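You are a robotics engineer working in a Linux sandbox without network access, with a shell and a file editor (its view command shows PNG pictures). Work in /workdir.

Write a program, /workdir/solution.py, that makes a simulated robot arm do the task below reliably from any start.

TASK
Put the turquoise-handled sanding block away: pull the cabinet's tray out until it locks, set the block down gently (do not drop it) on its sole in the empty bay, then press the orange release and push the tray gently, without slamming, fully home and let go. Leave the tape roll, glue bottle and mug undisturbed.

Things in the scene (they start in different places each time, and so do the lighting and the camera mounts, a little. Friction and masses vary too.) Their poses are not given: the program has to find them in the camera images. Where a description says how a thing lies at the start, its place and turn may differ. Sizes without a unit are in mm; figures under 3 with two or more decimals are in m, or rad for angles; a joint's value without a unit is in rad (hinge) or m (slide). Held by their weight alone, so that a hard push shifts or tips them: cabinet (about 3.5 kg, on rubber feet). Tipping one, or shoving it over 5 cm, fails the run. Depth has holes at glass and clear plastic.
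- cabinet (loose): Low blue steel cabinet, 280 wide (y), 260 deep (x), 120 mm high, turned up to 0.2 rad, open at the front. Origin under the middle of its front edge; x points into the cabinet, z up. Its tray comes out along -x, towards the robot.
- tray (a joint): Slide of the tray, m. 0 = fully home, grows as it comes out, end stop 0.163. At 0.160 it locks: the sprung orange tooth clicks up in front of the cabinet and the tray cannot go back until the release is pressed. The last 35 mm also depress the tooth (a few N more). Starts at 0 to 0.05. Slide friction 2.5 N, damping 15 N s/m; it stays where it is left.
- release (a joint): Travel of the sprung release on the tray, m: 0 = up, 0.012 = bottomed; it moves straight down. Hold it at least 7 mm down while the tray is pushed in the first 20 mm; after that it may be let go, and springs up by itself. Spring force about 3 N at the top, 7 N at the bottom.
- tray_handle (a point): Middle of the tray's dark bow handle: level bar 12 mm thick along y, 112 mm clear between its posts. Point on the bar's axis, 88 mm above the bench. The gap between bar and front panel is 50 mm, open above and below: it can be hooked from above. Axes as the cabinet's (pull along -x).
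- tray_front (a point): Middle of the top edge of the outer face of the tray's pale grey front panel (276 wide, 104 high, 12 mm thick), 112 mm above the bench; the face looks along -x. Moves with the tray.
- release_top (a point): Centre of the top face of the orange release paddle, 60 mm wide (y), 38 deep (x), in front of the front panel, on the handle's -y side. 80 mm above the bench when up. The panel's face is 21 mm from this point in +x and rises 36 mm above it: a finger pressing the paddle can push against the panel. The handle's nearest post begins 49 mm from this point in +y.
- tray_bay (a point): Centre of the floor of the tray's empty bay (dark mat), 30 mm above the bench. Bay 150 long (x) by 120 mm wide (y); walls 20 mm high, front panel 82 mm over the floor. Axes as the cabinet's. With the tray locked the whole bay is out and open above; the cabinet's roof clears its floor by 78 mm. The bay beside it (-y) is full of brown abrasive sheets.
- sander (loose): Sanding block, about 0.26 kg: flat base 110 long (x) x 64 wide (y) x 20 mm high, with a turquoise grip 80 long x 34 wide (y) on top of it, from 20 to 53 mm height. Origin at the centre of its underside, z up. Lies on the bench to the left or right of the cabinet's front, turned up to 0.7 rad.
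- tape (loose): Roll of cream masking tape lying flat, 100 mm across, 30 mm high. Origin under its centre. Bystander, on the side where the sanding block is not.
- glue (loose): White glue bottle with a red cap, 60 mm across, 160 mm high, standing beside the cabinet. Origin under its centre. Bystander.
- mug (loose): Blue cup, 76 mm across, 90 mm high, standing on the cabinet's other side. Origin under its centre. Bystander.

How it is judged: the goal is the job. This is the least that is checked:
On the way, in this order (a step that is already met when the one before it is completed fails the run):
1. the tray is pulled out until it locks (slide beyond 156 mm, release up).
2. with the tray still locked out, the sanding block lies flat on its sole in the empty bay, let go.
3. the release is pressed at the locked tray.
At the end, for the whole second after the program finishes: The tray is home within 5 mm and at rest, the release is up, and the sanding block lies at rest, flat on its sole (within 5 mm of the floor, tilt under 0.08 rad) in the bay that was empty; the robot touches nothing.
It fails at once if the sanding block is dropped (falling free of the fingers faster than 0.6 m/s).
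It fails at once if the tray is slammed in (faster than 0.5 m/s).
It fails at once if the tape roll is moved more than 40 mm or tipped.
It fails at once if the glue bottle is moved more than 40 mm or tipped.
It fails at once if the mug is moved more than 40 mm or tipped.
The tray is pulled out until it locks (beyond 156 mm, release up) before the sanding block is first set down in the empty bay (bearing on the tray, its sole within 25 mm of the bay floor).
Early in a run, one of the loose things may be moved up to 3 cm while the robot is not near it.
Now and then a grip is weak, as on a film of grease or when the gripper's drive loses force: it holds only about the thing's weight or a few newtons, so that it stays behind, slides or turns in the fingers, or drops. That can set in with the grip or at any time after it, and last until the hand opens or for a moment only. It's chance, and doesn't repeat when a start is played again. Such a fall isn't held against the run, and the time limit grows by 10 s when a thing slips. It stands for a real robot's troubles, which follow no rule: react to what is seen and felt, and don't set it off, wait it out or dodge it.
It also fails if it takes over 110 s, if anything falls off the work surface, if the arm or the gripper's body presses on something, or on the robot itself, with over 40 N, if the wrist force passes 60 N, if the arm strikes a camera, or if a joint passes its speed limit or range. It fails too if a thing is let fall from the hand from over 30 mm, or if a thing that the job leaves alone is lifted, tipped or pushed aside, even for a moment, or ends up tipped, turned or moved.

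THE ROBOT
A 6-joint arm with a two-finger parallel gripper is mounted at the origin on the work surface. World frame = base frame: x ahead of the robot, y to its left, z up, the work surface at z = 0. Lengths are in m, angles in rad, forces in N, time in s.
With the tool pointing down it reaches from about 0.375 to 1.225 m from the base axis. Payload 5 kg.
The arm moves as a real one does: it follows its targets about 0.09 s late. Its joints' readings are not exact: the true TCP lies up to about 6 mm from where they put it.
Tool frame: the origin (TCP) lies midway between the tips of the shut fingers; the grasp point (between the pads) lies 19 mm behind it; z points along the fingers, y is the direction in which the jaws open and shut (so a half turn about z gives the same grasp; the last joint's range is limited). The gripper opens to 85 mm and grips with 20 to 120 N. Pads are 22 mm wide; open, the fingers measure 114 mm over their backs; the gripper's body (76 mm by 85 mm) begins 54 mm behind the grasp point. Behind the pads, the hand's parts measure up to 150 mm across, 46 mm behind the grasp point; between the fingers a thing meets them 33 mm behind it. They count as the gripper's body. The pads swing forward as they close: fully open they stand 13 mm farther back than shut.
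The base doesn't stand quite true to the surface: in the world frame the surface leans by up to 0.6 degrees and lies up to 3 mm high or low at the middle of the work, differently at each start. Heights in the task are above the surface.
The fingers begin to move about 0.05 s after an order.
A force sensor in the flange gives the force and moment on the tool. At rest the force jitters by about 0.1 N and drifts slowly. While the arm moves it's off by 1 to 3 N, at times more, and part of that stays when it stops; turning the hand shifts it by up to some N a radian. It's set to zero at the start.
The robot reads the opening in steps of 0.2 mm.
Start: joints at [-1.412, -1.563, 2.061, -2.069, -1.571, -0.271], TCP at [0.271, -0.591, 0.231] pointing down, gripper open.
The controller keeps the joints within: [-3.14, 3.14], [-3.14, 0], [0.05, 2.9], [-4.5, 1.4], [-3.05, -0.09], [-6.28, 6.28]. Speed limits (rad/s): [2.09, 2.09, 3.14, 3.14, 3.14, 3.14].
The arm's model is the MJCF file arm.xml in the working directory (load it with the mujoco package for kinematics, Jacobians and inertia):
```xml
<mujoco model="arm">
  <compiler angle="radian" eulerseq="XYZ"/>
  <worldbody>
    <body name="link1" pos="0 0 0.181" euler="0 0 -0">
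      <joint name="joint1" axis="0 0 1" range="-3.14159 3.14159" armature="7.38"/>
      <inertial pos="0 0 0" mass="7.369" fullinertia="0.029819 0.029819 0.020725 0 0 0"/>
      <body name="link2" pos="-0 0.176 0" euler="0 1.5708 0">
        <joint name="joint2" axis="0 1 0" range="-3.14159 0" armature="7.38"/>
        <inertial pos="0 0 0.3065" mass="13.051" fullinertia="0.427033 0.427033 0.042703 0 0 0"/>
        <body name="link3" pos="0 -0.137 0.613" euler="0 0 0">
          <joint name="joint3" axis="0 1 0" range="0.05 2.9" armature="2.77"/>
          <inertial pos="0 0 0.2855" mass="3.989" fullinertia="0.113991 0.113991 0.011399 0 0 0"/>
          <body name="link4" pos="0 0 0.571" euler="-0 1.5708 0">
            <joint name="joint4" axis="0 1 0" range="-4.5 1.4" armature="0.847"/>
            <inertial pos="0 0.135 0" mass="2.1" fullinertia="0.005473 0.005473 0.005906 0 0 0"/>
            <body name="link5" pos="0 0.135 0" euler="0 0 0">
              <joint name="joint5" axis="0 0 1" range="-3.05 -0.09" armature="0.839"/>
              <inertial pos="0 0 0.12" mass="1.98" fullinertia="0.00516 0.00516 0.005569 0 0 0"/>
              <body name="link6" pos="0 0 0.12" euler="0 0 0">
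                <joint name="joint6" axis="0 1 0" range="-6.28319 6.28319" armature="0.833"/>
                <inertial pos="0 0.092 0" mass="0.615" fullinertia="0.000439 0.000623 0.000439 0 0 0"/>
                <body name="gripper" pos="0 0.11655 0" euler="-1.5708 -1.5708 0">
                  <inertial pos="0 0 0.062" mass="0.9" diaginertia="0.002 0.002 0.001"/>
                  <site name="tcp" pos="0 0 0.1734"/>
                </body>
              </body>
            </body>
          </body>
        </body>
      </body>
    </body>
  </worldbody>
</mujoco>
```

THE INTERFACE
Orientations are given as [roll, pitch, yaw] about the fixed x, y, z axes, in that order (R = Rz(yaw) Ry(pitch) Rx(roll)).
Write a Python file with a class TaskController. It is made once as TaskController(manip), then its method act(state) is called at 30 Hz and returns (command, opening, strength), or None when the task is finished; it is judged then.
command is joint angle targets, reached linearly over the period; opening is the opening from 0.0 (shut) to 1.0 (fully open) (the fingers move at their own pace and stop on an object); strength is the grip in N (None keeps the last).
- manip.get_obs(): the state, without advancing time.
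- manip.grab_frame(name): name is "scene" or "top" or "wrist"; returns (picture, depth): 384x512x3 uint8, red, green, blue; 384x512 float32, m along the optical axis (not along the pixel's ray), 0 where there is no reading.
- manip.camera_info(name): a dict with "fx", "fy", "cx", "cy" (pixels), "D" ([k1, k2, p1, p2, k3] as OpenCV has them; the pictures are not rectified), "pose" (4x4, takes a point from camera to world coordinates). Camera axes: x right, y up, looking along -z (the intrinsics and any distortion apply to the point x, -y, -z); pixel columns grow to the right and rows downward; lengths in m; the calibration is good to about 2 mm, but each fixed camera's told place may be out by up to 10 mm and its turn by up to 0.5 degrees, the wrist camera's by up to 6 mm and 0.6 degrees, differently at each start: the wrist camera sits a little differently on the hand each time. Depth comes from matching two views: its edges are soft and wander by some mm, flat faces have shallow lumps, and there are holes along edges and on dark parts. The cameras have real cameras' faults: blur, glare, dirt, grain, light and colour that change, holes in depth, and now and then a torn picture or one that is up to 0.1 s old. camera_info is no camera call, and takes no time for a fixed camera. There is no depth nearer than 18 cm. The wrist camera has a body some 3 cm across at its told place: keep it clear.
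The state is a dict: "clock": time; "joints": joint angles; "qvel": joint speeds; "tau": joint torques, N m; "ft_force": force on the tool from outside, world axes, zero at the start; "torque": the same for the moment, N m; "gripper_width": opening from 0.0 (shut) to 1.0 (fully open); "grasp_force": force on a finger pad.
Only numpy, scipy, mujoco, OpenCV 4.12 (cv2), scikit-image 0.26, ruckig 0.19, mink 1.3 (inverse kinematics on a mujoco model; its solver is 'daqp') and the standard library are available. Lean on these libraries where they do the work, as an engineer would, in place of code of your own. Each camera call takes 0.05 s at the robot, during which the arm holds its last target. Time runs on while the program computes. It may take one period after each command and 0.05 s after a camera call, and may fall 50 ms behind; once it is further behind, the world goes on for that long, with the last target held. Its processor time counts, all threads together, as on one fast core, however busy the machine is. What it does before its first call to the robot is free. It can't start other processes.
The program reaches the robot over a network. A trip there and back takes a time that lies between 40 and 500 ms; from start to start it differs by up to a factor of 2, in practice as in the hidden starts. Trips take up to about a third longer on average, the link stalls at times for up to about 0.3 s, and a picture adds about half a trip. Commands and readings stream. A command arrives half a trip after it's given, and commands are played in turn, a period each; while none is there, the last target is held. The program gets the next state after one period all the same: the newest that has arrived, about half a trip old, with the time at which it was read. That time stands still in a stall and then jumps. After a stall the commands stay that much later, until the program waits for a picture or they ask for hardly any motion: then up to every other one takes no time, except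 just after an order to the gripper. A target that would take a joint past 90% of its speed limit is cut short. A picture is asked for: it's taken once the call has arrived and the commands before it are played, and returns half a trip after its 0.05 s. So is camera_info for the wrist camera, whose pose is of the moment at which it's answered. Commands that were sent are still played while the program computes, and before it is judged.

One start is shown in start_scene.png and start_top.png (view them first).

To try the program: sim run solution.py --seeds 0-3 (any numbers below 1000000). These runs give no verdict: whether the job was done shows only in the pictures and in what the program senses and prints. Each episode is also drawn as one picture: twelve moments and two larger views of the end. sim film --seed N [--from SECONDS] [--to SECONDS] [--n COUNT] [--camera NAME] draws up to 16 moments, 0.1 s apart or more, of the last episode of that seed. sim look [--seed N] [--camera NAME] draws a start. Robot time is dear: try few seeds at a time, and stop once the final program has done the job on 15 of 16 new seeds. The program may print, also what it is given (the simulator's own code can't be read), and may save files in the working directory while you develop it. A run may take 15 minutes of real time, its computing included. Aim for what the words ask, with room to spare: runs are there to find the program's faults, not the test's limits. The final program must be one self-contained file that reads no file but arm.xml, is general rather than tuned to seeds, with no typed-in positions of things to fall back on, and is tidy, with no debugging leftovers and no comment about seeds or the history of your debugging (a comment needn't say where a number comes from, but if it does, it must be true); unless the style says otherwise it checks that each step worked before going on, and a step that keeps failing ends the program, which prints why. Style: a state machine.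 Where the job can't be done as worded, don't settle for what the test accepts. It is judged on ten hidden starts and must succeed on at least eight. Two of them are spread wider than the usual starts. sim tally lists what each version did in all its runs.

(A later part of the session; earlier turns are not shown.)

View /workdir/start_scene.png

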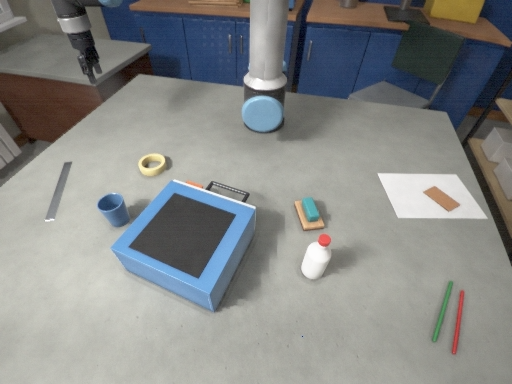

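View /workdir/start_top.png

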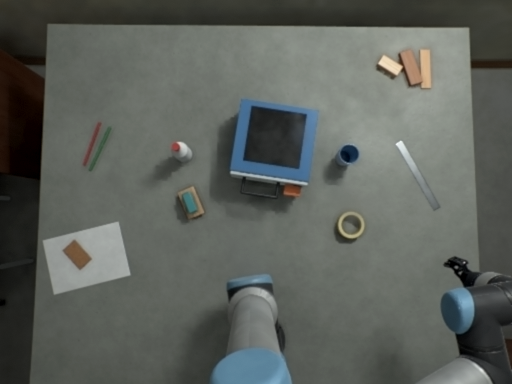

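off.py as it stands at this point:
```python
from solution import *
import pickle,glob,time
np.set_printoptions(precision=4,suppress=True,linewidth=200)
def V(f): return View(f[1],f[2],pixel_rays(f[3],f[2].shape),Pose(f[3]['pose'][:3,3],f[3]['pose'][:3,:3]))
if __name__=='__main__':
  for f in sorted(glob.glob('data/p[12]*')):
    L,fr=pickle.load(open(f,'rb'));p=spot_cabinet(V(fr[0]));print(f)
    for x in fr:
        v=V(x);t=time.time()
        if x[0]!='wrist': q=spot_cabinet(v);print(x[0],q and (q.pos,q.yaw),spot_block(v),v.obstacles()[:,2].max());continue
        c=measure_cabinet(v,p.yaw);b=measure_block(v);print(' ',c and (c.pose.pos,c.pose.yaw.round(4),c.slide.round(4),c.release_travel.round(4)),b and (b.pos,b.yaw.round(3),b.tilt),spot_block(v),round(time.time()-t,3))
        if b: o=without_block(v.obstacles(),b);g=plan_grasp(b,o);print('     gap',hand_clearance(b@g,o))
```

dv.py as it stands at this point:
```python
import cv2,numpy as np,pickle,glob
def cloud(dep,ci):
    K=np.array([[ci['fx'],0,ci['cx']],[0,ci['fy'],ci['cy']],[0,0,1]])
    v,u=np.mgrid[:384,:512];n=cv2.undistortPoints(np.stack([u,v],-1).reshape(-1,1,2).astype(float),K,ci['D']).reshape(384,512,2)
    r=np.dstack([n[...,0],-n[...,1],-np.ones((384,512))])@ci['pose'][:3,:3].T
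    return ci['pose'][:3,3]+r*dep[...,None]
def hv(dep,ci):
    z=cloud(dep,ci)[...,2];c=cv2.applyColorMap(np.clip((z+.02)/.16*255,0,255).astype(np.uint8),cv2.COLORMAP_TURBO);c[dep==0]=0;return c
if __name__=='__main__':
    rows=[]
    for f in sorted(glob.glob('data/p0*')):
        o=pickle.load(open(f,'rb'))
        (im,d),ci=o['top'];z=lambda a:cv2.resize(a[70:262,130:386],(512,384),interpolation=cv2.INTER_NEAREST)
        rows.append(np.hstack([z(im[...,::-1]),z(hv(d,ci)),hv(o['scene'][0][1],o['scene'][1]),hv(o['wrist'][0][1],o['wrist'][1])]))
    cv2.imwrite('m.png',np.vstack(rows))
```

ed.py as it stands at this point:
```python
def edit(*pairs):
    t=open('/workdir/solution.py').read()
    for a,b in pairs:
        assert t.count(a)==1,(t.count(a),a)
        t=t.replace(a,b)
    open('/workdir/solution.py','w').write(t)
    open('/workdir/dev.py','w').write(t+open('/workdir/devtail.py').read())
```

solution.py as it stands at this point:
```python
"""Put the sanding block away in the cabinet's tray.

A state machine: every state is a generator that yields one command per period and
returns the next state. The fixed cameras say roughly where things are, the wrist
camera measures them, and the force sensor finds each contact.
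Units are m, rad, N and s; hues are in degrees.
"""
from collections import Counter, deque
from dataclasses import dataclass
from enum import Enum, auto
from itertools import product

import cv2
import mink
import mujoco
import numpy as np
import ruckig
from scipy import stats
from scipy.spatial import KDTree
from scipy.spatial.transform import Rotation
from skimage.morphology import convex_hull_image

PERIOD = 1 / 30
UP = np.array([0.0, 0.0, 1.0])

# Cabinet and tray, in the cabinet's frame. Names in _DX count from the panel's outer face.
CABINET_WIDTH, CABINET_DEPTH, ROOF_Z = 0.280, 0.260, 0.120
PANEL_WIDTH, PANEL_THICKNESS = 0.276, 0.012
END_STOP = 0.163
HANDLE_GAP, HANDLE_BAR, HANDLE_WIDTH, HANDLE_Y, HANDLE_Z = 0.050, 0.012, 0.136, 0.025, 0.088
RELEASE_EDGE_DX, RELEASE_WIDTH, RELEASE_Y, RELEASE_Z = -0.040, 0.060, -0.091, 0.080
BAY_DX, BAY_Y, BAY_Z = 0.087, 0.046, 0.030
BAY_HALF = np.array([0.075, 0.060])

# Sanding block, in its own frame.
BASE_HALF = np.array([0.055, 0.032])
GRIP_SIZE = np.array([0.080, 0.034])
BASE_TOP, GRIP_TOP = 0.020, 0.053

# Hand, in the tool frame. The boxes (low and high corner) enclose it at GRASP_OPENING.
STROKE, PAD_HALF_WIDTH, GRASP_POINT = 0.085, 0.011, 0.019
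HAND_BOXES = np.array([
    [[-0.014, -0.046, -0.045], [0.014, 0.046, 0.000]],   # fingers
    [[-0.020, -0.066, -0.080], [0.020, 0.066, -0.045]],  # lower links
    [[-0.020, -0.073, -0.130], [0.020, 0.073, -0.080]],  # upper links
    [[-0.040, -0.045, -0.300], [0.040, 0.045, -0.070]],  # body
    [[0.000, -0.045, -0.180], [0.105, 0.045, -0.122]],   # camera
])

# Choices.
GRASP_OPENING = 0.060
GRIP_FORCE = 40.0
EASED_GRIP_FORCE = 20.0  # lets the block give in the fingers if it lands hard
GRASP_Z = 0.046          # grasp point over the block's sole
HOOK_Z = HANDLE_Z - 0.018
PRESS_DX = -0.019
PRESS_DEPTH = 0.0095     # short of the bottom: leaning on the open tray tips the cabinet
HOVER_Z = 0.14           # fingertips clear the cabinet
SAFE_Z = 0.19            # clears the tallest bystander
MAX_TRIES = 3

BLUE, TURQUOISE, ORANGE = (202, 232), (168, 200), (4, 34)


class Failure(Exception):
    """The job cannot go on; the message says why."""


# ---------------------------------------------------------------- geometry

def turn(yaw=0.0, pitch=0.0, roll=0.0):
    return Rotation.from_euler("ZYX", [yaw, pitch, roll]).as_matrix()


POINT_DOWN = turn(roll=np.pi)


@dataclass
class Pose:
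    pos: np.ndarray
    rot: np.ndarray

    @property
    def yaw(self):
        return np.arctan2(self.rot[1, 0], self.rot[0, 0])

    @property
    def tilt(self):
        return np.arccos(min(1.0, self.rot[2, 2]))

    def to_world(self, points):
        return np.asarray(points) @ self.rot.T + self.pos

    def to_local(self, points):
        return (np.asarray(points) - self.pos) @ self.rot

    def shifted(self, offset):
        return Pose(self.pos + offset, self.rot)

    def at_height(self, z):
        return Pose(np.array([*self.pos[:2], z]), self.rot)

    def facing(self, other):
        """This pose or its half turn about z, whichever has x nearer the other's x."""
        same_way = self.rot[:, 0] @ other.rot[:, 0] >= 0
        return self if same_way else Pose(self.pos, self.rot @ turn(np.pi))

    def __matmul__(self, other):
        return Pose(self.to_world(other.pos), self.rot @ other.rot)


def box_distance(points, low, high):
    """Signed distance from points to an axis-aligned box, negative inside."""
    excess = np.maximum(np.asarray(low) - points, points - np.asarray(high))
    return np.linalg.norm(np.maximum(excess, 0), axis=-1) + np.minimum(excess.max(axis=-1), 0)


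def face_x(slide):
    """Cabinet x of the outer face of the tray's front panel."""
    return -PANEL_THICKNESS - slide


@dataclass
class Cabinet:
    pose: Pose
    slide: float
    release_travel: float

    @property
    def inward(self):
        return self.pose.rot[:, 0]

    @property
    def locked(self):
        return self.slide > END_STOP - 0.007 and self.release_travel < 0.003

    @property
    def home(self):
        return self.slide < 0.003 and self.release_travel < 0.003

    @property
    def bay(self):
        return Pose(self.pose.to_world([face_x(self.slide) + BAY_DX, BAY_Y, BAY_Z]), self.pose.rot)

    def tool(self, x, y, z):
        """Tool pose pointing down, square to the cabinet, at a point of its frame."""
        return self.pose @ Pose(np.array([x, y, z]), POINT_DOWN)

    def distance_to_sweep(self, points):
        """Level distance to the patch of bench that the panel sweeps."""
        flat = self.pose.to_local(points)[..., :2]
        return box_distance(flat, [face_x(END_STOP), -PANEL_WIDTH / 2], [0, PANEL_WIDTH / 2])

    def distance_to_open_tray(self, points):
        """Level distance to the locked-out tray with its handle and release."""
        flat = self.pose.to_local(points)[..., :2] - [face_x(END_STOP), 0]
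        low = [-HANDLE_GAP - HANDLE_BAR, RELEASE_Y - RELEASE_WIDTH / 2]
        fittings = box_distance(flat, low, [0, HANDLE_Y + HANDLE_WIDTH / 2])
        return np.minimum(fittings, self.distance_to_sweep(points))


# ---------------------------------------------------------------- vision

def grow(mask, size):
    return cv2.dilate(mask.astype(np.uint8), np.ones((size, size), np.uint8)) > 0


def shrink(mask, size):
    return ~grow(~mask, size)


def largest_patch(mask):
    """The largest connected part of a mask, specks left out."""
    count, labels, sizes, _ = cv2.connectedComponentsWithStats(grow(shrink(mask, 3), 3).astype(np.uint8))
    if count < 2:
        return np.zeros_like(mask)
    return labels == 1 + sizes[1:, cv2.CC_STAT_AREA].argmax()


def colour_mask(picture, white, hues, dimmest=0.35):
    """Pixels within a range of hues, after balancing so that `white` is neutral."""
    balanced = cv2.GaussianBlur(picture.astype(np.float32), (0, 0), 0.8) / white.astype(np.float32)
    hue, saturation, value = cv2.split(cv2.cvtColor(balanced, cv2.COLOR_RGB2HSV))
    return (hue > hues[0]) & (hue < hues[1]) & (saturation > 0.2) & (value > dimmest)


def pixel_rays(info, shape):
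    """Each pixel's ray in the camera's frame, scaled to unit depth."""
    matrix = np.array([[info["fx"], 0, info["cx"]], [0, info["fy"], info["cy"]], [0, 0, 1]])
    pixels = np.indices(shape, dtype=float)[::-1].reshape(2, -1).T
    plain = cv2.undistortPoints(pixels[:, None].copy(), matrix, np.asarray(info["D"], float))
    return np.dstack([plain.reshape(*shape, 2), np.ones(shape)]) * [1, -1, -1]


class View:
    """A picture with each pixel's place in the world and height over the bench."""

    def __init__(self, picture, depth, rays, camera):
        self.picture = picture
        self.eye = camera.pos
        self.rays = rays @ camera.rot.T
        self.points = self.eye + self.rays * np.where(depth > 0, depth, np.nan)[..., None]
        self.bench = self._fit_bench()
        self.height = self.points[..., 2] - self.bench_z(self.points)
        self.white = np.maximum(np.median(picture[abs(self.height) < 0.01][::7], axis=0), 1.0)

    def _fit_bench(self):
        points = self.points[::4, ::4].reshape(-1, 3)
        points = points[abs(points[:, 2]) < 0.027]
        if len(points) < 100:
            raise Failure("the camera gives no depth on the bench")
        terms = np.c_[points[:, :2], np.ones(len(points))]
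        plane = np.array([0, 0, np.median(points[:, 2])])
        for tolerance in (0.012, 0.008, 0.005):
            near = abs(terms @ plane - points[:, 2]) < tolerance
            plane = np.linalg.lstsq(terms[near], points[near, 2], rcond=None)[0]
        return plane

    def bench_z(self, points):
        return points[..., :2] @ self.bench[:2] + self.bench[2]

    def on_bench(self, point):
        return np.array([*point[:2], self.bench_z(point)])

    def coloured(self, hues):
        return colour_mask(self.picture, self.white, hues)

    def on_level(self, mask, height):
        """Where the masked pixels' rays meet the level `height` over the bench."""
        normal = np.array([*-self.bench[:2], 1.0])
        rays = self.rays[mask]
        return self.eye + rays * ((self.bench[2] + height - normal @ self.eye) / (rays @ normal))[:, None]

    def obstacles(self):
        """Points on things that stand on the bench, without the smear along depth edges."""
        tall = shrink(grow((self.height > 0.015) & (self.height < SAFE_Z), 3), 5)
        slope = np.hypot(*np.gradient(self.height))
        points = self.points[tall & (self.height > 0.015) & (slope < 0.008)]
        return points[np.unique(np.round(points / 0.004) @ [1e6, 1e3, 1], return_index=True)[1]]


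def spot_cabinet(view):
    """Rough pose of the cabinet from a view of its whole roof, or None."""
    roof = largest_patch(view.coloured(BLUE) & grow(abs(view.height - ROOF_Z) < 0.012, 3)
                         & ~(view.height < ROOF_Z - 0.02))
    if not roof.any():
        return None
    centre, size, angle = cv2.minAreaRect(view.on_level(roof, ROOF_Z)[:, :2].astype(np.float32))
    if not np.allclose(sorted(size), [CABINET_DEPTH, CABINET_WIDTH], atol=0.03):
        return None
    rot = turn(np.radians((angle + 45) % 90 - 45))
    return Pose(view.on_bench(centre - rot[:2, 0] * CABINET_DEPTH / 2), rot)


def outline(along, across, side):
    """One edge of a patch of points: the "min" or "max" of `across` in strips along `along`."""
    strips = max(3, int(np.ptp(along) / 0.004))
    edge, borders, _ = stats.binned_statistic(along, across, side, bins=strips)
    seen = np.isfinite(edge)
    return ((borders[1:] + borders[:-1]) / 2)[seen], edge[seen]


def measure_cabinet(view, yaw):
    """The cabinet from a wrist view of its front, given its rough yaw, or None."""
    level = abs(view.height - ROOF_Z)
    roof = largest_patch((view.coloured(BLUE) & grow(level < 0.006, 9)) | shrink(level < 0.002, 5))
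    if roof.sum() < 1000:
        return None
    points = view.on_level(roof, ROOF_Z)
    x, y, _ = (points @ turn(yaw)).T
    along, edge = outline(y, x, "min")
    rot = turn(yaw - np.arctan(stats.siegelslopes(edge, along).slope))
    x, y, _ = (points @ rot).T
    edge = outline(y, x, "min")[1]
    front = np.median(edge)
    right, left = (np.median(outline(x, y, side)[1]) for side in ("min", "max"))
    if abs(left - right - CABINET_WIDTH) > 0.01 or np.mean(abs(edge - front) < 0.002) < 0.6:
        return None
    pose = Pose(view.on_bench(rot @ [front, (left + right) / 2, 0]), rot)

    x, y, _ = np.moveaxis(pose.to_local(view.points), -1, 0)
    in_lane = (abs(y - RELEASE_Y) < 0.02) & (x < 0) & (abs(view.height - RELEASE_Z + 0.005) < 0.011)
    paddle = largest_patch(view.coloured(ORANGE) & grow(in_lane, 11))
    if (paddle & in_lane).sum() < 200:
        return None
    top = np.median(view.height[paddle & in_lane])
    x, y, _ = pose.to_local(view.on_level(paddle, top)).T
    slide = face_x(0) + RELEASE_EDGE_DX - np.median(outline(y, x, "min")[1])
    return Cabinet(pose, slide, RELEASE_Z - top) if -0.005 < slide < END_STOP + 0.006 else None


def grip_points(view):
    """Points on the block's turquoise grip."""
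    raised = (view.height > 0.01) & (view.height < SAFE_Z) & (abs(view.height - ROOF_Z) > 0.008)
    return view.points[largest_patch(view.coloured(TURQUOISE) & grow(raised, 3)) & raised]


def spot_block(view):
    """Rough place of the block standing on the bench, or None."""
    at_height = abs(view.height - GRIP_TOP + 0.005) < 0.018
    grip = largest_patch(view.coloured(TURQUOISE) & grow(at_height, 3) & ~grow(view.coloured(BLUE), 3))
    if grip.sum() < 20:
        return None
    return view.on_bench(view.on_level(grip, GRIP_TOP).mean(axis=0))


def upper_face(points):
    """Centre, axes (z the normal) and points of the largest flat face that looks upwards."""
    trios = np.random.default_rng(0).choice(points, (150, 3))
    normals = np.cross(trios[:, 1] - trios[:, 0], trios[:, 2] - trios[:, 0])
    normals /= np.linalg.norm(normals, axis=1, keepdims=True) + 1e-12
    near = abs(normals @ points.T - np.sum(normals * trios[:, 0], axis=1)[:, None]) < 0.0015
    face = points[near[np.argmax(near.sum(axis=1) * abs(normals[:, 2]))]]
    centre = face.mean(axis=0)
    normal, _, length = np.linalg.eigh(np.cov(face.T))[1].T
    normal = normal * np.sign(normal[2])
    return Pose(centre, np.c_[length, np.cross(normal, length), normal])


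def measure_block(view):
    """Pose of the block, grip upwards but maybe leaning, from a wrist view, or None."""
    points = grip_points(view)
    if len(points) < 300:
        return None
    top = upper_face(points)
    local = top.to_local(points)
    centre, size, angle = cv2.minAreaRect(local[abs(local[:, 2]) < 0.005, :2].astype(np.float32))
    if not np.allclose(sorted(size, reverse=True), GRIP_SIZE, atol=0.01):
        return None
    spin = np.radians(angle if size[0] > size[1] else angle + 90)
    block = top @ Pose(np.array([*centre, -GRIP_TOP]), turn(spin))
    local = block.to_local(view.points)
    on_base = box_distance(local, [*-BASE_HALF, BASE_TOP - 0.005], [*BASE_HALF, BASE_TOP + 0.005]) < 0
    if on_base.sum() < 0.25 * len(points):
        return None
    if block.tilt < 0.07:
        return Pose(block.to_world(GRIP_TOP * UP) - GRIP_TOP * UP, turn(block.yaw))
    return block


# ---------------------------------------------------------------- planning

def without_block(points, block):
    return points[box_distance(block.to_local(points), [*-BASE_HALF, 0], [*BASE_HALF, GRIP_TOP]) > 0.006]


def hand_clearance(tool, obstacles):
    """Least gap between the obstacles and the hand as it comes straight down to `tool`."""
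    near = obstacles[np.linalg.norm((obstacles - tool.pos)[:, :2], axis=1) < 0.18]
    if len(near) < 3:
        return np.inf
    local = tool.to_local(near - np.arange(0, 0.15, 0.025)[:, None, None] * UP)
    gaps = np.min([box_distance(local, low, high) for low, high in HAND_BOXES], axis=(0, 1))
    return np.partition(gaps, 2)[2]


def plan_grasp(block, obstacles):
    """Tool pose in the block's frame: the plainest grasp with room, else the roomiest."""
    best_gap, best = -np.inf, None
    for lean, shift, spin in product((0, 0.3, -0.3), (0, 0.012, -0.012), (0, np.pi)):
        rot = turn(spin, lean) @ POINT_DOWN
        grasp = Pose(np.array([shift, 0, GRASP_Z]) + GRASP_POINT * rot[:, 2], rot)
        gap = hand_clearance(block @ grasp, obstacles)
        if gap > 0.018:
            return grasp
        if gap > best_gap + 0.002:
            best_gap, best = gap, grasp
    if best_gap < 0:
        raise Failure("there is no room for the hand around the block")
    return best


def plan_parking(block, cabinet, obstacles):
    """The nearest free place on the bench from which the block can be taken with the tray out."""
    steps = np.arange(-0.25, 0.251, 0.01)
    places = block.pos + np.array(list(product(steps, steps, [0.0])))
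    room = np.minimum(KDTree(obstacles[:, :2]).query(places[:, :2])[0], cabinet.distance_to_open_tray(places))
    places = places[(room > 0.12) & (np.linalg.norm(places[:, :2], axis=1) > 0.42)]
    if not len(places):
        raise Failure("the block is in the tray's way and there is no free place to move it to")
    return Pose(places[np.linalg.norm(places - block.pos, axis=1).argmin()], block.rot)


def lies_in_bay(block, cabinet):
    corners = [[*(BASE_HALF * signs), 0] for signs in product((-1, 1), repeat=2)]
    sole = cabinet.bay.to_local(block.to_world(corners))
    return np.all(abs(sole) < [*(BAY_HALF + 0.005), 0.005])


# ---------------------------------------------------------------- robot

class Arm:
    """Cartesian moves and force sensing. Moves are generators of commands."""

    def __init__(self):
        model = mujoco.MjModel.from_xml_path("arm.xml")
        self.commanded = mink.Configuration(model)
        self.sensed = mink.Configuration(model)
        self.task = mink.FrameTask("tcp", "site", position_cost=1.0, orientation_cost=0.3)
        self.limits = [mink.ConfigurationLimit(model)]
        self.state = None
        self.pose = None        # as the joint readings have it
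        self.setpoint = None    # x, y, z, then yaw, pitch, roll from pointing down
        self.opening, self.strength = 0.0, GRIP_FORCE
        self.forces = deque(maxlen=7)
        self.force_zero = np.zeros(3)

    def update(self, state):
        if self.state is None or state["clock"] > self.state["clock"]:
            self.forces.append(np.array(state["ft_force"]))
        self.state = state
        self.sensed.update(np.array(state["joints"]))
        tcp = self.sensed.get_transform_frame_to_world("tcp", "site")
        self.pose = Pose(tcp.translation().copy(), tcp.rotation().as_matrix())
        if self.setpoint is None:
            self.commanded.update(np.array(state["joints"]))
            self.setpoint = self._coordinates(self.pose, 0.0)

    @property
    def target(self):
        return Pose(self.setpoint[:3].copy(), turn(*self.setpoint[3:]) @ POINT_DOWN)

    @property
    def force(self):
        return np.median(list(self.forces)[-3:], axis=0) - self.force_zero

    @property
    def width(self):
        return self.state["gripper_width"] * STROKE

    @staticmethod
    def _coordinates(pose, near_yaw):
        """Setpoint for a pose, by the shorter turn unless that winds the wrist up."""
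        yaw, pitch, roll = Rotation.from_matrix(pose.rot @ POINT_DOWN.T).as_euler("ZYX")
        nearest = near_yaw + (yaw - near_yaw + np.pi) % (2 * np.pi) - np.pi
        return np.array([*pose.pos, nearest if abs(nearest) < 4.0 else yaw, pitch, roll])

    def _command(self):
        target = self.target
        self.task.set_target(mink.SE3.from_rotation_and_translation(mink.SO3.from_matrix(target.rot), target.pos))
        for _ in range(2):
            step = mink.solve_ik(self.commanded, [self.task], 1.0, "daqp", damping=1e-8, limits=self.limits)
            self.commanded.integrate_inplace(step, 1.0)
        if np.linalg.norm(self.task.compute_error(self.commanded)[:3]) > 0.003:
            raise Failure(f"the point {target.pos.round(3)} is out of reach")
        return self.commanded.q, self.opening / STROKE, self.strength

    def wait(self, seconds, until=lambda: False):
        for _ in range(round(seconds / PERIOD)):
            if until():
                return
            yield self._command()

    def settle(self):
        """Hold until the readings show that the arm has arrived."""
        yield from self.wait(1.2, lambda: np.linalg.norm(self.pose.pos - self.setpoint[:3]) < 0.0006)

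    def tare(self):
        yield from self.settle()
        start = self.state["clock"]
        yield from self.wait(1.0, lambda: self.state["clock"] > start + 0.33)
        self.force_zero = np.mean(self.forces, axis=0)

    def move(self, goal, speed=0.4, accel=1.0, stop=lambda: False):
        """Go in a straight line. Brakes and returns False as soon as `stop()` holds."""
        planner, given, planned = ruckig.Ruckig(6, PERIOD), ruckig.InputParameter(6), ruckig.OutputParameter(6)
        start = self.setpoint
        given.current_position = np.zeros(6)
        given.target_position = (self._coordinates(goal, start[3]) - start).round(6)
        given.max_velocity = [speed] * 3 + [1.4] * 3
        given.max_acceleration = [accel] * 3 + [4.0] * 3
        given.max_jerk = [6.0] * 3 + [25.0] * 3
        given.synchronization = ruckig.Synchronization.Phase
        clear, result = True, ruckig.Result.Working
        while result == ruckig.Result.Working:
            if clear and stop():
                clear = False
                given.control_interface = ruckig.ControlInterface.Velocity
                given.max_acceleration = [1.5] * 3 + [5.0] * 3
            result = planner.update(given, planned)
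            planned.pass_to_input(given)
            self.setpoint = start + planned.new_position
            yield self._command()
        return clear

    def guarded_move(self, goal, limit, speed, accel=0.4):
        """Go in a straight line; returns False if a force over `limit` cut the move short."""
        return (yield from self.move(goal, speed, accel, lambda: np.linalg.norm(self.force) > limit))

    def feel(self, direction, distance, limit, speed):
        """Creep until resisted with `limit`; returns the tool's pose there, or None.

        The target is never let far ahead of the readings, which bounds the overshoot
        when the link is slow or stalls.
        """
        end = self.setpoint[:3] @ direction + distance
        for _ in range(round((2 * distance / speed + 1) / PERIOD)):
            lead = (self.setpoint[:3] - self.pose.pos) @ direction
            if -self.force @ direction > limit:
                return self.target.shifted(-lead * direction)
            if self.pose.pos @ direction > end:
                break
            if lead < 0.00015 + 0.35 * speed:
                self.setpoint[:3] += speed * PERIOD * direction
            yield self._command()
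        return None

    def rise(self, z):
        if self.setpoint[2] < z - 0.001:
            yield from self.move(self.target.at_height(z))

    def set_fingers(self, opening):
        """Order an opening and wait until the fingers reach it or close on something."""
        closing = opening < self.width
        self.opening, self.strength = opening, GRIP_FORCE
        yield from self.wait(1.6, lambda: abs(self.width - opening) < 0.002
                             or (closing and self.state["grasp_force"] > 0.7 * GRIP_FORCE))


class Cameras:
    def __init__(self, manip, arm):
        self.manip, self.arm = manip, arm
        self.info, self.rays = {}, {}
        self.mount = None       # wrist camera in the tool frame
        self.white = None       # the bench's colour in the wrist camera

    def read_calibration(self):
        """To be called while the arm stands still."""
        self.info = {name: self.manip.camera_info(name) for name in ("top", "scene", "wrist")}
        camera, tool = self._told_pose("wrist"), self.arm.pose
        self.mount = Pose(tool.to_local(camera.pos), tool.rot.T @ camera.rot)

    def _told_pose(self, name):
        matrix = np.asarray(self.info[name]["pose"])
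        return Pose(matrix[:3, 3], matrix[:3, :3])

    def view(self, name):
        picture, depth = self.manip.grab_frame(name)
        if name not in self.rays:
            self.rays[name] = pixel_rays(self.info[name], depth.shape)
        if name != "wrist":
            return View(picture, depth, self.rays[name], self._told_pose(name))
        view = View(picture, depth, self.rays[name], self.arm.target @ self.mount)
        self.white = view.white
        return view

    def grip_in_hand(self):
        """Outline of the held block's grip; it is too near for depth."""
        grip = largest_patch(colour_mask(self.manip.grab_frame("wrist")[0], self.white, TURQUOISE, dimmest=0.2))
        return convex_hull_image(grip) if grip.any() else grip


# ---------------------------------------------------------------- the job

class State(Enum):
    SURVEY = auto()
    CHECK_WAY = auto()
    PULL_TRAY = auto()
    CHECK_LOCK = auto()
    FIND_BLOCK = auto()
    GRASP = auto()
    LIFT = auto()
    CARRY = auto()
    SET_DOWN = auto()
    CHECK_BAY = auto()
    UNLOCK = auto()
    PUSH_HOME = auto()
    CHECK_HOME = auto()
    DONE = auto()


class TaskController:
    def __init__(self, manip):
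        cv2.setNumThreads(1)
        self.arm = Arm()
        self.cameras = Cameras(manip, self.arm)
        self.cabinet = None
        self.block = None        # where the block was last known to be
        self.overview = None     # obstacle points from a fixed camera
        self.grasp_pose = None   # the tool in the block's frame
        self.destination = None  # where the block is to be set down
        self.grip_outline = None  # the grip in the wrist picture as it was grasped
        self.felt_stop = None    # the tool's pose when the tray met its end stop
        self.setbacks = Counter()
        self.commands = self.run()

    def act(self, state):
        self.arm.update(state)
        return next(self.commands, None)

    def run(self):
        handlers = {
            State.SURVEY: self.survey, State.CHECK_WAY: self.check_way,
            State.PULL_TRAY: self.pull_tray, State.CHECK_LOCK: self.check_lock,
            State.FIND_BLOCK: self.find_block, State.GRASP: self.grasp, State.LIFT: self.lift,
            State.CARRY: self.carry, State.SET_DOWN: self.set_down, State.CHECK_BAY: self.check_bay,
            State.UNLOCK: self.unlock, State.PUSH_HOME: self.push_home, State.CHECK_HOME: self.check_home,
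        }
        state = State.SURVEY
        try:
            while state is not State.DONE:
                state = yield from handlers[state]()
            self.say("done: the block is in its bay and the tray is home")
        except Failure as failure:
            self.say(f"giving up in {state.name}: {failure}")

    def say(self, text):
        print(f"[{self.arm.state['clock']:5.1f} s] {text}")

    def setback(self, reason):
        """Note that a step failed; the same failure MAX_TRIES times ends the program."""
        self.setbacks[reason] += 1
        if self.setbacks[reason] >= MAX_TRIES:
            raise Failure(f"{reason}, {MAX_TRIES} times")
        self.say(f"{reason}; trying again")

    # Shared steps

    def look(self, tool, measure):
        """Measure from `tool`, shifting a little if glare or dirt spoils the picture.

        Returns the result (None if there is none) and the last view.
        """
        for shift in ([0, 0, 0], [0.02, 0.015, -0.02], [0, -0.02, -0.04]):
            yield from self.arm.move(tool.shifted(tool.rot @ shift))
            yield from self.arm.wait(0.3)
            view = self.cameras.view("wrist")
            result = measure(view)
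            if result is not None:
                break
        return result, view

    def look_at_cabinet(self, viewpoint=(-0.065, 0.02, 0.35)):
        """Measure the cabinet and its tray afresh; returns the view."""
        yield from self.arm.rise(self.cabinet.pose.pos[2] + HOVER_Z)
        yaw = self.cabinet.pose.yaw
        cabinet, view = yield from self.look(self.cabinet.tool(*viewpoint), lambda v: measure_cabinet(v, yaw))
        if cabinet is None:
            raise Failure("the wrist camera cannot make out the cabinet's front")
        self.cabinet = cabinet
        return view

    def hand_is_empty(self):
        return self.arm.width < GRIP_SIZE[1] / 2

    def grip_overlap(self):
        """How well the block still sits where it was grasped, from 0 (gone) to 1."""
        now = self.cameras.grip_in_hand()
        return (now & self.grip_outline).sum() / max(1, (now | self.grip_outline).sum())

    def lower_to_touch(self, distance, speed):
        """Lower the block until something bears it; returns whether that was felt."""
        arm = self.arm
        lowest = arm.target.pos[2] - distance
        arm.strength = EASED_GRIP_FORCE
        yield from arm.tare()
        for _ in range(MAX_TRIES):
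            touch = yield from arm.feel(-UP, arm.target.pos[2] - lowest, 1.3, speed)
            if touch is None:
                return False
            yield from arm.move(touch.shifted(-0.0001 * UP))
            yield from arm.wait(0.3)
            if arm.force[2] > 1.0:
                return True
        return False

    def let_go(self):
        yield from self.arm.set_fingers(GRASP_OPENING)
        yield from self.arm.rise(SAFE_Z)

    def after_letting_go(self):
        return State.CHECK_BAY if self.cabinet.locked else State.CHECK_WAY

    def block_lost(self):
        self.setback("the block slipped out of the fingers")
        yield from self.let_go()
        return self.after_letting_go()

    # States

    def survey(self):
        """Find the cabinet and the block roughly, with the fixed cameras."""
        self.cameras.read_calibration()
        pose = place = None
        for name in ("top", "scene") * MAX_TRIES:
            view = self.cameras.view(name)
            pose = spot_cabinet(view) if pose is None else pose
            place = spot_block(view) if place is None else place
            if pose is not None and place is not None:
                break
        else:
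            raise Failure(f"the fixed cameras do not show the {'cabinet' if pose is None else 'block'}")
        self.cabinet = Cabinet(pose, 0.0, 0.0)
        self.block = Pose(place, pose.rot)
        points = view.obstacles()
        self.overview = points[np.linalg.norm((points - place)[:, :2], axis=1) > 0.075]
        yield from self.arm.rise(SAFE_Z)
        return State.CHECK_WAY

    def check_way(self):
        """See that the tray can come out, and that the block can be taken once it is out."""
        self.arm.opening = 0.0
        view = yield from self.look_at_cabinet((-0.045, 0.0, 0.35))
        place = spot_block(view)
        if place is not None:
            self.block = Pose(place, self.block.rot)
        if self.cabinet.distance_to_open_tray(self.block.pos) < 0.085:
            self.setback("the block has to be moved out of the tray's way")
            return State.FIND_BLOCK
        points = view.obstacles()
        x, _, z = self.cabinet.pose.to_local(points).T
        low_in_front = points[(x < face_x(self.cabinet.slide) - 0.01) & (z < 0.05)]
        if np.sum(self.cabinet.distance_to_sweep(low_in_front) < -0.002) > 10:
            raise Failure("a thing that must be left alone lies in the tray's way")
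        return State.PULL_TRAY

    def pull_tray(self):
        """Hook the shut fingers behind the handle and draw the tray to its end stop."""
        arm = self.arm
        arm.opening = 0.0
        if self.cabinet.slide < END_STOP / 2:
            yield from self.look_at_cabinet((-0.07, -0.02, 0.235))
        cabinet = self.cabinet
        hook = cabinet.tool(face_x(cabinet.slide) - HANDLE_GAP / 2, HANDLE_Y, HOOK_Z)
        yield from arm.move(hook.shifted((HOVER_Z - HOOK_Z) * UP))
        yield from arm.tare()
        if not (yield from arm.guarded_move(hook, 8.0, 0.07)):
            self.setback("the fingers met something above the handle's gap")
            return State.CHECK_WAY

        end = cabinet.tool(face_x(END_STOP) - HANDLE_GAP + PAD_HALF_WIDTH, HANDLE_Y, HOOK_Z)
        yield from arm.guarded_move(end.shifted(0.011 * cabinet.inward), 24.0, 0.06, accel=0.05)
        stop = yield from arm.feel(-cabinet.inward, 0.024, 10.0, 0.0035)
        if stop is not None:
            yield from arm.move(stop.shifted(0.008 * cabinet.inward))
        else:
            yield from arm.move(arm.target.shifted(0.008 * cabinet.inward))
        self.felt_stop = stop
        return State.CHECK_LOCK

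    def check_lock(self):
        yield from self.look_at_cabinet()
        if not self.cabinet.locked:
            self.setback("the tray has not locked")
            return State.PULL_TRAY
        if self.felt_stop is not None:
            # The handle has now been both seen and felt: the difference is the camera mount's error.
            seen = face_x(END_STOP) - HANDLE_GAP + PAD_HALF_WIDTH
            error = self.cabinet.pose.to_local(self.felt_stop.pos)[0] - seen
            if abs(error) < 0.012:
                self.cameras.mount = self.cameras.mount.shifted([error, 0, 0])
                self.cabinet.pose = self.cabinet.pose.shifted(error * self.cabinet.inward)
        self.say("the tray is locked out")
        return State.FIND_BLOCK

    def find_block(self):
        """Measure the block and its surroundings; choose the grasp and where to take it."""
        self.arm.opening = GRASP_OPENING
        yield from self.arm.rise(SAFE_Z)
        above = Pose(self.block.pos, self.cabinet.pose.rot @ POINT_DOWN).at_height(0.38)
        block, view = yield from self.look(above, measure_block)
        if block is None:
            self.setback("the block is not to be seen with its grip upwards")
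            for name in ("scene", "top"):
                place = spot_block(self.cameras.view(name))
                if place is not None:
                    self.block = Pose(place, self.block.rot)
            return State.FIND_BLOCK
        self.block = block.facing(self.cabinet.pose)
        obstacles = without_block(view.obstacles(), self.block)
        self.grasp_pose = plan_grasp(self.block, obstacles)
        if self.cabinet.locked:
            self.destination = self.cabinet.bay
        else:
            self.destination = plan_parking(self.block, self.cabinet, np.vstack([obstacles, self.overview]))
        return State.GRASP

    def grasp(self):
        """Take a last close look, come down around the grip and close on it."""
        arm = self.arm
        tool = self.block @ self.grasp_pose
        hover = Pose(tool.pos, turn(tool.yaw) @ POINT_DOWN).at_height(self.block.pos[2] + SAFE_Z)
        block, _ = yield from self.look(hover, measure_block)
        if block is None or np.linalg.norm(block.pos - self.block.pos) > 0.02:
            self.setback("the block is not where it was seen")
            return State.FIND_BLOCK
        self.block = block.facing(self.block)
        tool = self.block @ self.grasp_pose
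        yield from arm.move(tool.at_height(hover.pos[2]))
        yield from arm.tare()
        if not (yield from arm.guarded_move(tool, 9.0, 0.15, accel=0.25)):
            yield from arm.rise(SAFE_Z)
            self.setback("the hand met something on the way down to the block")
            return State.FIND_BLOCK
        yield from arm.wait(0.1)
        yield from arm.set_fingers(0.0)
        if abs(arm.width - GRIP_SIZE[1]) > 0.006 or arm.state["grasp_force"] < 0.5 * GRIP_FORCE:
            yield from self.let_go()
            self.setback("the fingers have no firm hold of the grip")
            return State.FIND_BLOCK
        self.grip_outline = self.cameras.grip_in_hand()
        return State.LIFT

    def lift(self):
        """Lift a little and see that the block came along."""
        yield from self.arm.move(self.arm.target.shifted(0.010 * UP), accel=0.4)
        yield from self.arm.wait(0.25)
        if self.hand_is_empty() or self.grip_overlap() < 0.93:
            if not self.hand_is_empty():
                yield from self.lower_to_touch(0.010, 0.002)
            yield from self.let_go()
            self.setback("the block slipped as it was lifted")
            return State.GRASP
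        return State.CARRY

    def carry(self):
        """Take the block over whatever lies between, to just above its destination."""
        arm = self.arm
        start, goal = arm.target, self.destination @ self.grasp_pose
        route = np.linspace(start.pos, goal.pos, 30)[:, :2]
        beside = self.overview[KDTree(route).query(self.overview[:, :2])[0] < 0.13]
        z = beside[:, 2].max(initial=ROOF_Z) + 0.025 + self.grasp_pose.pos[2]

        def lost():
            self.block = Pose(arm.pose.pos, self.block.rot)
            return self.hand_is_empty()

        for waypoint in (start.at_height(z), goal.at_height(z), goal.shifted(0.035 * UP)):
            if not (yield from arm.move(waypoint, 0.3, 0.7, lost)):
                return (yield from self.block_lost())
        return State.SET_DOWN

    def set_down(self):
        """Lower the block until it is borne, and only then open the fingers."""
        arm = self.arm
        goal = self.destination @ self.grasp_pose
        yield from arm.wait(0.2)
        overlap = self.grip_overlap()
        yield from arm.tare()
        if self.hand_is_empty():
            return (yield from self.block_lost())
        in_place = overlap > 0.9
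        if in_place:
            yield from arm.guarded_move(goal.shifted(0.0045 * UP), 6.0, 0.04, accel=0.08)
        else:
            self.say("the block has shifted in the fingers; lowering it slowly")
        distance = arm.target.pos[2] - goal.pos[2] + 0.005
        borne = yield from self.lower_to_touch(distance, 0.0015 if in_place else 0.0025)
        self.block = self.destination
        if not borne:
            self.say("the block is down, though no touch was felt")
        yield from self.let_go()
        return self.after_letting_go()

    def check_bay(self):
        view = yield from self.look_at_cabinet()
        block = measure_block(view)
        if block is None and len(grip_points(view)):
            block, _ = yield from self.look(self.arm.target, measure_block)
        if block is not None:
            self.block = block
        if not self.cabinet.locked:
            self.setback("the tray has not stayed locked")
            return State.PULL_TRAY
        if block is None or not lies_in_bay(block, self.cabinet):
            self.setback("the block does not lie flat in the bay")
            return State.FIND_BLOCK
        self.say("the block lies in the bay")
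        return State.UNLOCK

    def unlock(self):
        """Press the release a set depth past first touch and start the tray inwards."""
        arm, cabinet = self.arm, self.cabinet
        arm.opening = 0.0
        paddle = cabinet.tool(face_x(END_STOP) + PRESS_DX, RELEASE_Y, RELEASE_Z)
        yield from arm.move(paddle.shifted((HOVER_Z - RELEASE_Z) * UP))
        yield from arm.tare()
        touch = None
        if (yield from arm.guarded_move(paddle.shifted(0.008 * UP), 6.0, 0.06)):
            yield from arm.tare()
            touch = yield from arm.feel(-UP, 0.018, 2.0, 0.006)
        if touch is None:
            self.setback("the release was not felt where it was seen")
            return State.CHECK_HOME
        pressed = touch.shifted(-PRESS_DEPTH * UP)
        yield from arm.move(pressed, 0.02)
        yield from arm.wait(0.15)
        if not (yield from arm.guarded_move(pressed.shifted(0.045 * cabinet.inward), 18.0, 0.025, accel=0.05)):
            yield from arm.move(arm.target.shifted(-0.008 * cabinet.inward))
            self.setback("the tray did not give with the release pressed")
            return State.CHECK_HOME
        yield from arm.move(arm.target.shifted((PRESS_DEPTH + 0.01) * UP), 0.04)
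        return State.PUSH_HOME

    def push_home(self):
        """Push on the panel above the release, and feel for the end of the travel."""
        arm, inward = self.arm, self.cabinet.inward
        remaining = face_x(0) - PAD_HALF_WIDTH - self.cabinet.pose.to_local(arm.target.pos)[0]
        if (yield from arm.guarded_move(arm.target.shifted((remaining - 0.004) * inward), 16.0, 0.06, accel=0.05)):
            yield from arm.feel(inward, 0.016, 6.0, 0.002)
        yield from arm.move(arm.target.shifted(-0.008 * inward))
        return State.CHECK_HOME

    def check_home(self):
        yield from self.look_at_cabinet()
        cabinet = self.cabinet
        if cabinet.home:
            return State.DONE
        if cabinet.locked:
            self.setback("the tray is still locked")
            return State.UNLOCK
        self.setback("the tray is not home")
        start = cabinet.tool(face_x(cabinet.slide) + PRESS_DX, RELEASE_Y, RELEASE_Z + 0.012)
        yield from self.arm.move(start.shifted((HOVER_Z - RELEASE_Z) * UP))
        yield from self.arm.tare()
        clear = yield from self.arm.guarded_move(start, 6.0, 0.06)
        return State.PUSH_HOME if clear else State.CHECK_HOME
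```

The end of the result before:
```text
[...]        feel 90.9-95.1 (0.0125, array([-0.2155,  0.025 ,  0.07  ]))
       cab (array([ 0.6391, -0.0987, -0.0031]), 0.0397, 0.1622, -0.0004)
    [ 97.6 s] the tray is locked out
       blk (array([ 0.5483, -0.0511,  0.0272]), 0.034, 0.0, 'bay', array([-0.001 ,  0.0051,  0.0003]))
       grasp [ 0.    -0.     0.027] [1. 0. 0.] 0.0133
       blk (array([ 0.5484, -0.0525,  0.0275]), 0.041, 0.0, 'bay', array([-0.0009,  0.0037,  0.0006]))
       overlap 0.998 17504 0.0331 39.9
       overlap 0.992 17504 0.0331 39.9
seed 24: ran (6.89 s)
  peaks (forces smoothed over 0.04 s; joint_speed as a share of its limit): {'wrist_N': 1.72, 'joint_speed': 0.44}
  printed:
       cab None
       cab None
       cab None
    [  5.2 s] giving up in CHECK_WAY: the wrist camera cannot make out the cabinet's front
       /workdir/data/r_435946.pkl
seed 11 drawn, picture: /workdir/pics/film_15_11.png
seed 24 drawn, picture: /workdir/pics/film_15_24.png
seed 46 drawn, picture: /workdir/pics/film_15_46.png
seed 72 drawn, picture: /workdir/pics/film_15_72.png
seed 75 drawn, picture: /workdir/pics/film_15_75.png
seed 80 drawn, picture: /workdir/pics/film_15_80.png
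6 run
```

```bash
cd /workdir; cat > t5.py <<'E'
from off import *
from dv import hv
R=[]
for n,k in(('435946',1),('441798',9),('r80',0)):
    if n=='r80': continue
    L,fr=pickle.load(open(f'data/r_{n}.pkl','rb'));f=fr[k];v=V(f)
    M=np.dstack([v.coloured(BLUE),v.coloured(TURQUOISE),v.coloured(ORANGE)]).astype(np.uint8)*255
    R.append(np.hstack([f[1][...,::-1],hv(*f[2:]),M]));print(v.white)
cv2.imwrite('m.png',np.vstack(R))
E
python3 t5.py
```

View /workdir/m.png

```text
[229. 225. 218.]
[182. 178. 167.]
```

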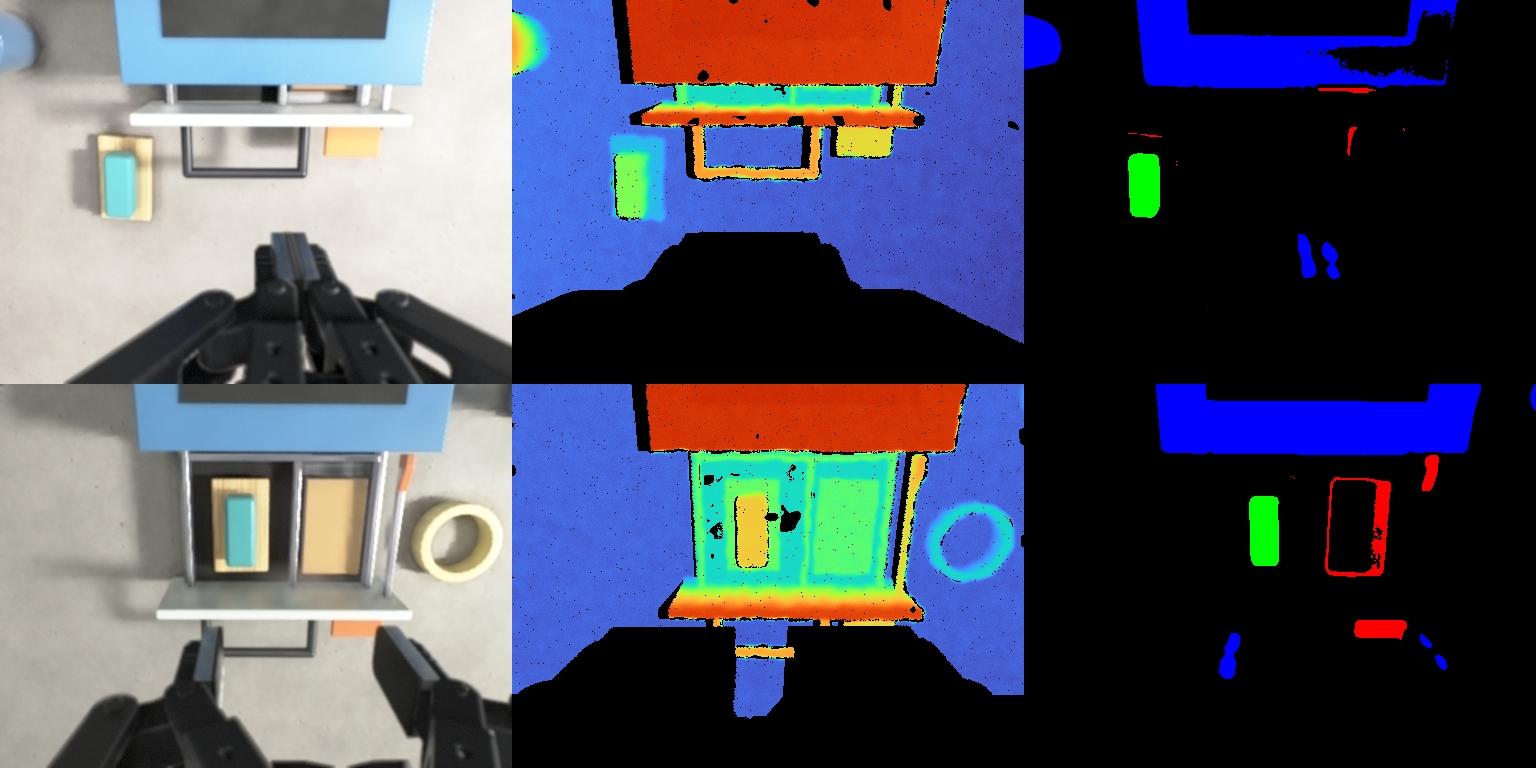

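```bash
cd /workdir; python3 - <<'E'
from ed import edit
t=open('solution.py').read()
def between(a,b): i=t.index(a);return t[i:t.index(b,i)]
edit(
("BLUE, TURQUOISE, ORANGE = (202, 232), (168, 200), (4, 34)","# Hue ranges are wide because overexposure shifts them; height and shape tell things apart.\nBLUE, TURQUOISE, ORANGE = (180, 240), (165, 200), (0, 65)"),
(between("def largest_patch","def colour_mask"),'''def patches(mask, least):
    """The connected parts of a mask with at least `least` pixels, largest first, specks left out."""
    _, labels, sizes, _ = cv2.connectedComponentsWithStats(grow(shrink(mask, 3), 3).astype(np.uint8))
    areas = sizes[1:, cv2.CC_STAT_AREA]
    return (labels == 1 + index for index in np.argsort(-areas) if areas[index] >= least)


def largest_patch(mask):
    return next(patches(mask, 1), np.zeros_like(mask))


'''),
("largest_patch(view.coloured(ORANGE) & grow(in_lane, 11))","largest_patch((view.coloured(ORANGE) & grow(in_lane, 11)) | shrink(in_lane, 5))"),
(between("def grip_points","def upper_face"),'''def spot_block(view):
    """Rough place of the block standing on the bench, or None."""
    for patch in patches(view.coloured(TURQUOISE), 20):
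        heights = view.height[patch & np.isfinite(view.height)]
        if len(heights) < 10 or abs(np.percentile(heights, 85) - GRIP_TOP) > 0.012:
            continue
        points = view.on_level(patch, GRIP_TOP)
        if 0.05 < max(cv2.minAreaRect(points[:, :2].astype(np.float32))[1]) < 0.13:
            return view.on_bench(points.mean(axis=0))
    return None


'''),
('"""Centre, axes (z the normal) and points of the largest flat face that looks upwards."""','"""Pose (z the normal) of the largest flat face of the points that looks upwards."""'),
(between("def measure_block","    top = upper_face"),'''def measure_block(view):
    """Pose of the block, grip upwards but maybe leaning, from a wrist view, or None."""
    raised = (view.height > 0.01) & (view.height < SAFE_Z)
    for patch in patches(view.coloured(TURQUOISE) & grow(raised, 5), 400):
        block = fit_block(view, view.points[patch & raised])
        if block is not None:
            return block
    return None


def fit_block(view, points):
    """Pose of the block if these points have its grip's shape and its base under them, or None."""
    if len(points) < 300:
        return None
'''),
("def look_at_cabinet(self, viewpoint=(-0.065, 0.02, 0.35)):","def look_at_cabinet(self, viewpoint=(-0.085, 0.035, 0.36)):"),
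('''        yield from self.arm.rise(self.cabinet.pose.pos[2] + HOVER_Z)
''','''        yield from self.arm.rise(self.cabinet.pose.pos[2] + HOVER_Z)
        self.arm.opening = 0.0
'''),
('''        self.arm.opening = 0.0
        view = yield from self.look_at_cabinet((-0.045, 0.0, 0.35))
        place = spot_block(view)
        if place is not None:
            self.block = Pose(place, self.block.rot)
''','''        view = yield from self.look_at_cabinet((-0.045, 0.0, 0.35))
        self.block = measure_block(view) or self.block
'''),
('self.setback("the block has to be moved out of the tray\'s way")','self.setback("the block is in the tray\'s way", "moving it aside")'),
("def setback(self, reason):",'def setback(self, reason, remedy="trying again"):'),('{reason}; trying again','{reason}; {remedy}'),
("        arm.opening = 0.0\n        if self.cabinet.slide","        if self.cabinet.slide"),
("        arm.opening = 0.0\n        paddle","        paddle"),
('''        stop = yield from arm.feel(-cabinet.inward, 0.024, 10.0, 0.0035)
        if stop is not None:
            yield from arm.move(stop.shifted(0.008 * cabinet.inward))
        else:
            yield from arm.move(arm.target.shifted(0.008 * cabinet.inward))
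        self.felt_stop = stop
''','''        self.felt_stop = yield from arm.feel(-cabinet.inward, 0.024, 10.0, 0.0035)
        yield from arm.move(arm.target.shifted(0.008 * cabinet.inward))
'''),
('''    def check_lock(self):
        yield from self.look_at_cabinet()
''','''    def check_lock(self):
        """See that the tray is right out with its release up."""
        view = yield from self.look_at_cabinet()
'''),
('''        self.say("the tray is locked out")
        return State.FIND_BLOCK
''','''        self.say("the tray is locked out")
        return State.UNLOCK if block is not None and lies_in_bay(block, self.cabinet) else State.FIND_BLOCK
'''),
("        if self.felt_stop is not None:","        block = measure_block(view)\n        if self.felt_stop is not None:"),
('''    def check_bay(self):
''','''    def check_bay(self):
        """See that the block lies flat in the bay of the tray, which is still locked."""
'''),
("if block is None and len(grip_points(view)):","if block is None and self.cabinet.distance_to_sweep(self.block.pos) < 0:"),
("paddle.shifted(0.008 * UP)","paddle.shifted(0.009 * UP)"),("-UP, 0.018, 2.0","-UP, 0.02, 2.0"),
('''    def check_home(self):
''','''    def check_home(self):
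        """See that the tray is home; if it is not, go back to the release or the panel."""
'''),
)
E
cat > off2.py <<'E'
from off import *
import sys
for f in sorted(glob.glob('data/r_*')):
    L,fr=pickle.load(open(f,'rb'));v=V(fr[0]);p=spot_cabinet(v);s=f+(' top ok ' if spot_block(v) is not None else ' TOPMISS ')
    for g in (1,1.5,.5):
        for x in fr:
            if x[0]!='wrist' or x[3]['pose'][2,3]<.3: continue
            v=V((x[0],np.clip(x[1]*float(g),0,255).astype(np.uint8),*x[2:]));c=measure_cabinet(v,p.yaw);b=measure_block(v);s+=(f'{c.slide*1000:.0f}' if c else '')+('B' if b else '')+('' if b or c else '-')+' '
        s+='| '
    print(s)
E
python3 off2.py; python3 off.py | grep -E "^(top|scene)"
```

```text
data/r_423639.pkl top ok 8B 7 161B B B B 161B 0 | 7B 6 B B B B 157B 1 | 8B 6 161B B B B 161B 0 | 
data/r_431151.pkl top ok 22 22 162 B B 159B -1 | 22 22 162 B B 159B -2 | 22 22 162 B B 159B -2 | 
data/r_435946.pkl top ok 27B 27B 27B | B - B | 27B 27B 27B | 
data/r_441798.pkl top ok 46 46 160 B B B B 161B 0 | 44 44 - B B B B 157B -3 | 46 46 160 B B B B 161B -0 | 
data/r_444494.pkl top ok 39B B B 36B 35 162B B B 158B 0 | 39B B B 36B 35 162B B B 158B 0 | 39B B B 36B 36 162B B B 158B 0 | 
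data/r_462687.pkl top ok 47 47 162 B B 162B 2 | 47 47 162 B B 162B 2 | 47 47 162 B B 162B 2 | 
top (array([ 0.5784, -0.0022, -0.008 ]), np.float64(-0.20291569767500692)) [ 0.41    0.3771 -0.0094] 0.1543668271249523
top (array([ 0.5949,  0.0232, -0.0028]), np.float64(0.06857512890683341)) [ 0.5359 -0.3222 -0.0023] 0.15967074100743828
top (array([ 0.5983, -0.0841,  0.0069]), np.float64(-0.16356988941406728)) [ 0.468  -0.2788  0.0045] 0.1684648196851768
top (array([ 0.5983, -0.0841,  0.0069]), np.float64(-0.16356988941406728)) [ 0.468  -0.2788  0.0045] 0.1684648196851768
scene (array([ 0.5967, -0.0516, -0.011 ]), np.float64(-0.16824893029128196)) [ 0.4658 -0.2706 -0.0145] 0.1884914077891935
top (array([ 0.6078, -0.0616,  0.0073]), np.float64(-0.16208717447716567)) [ 0.469  -0.2778  0.0048] 0.1672001338479403
```

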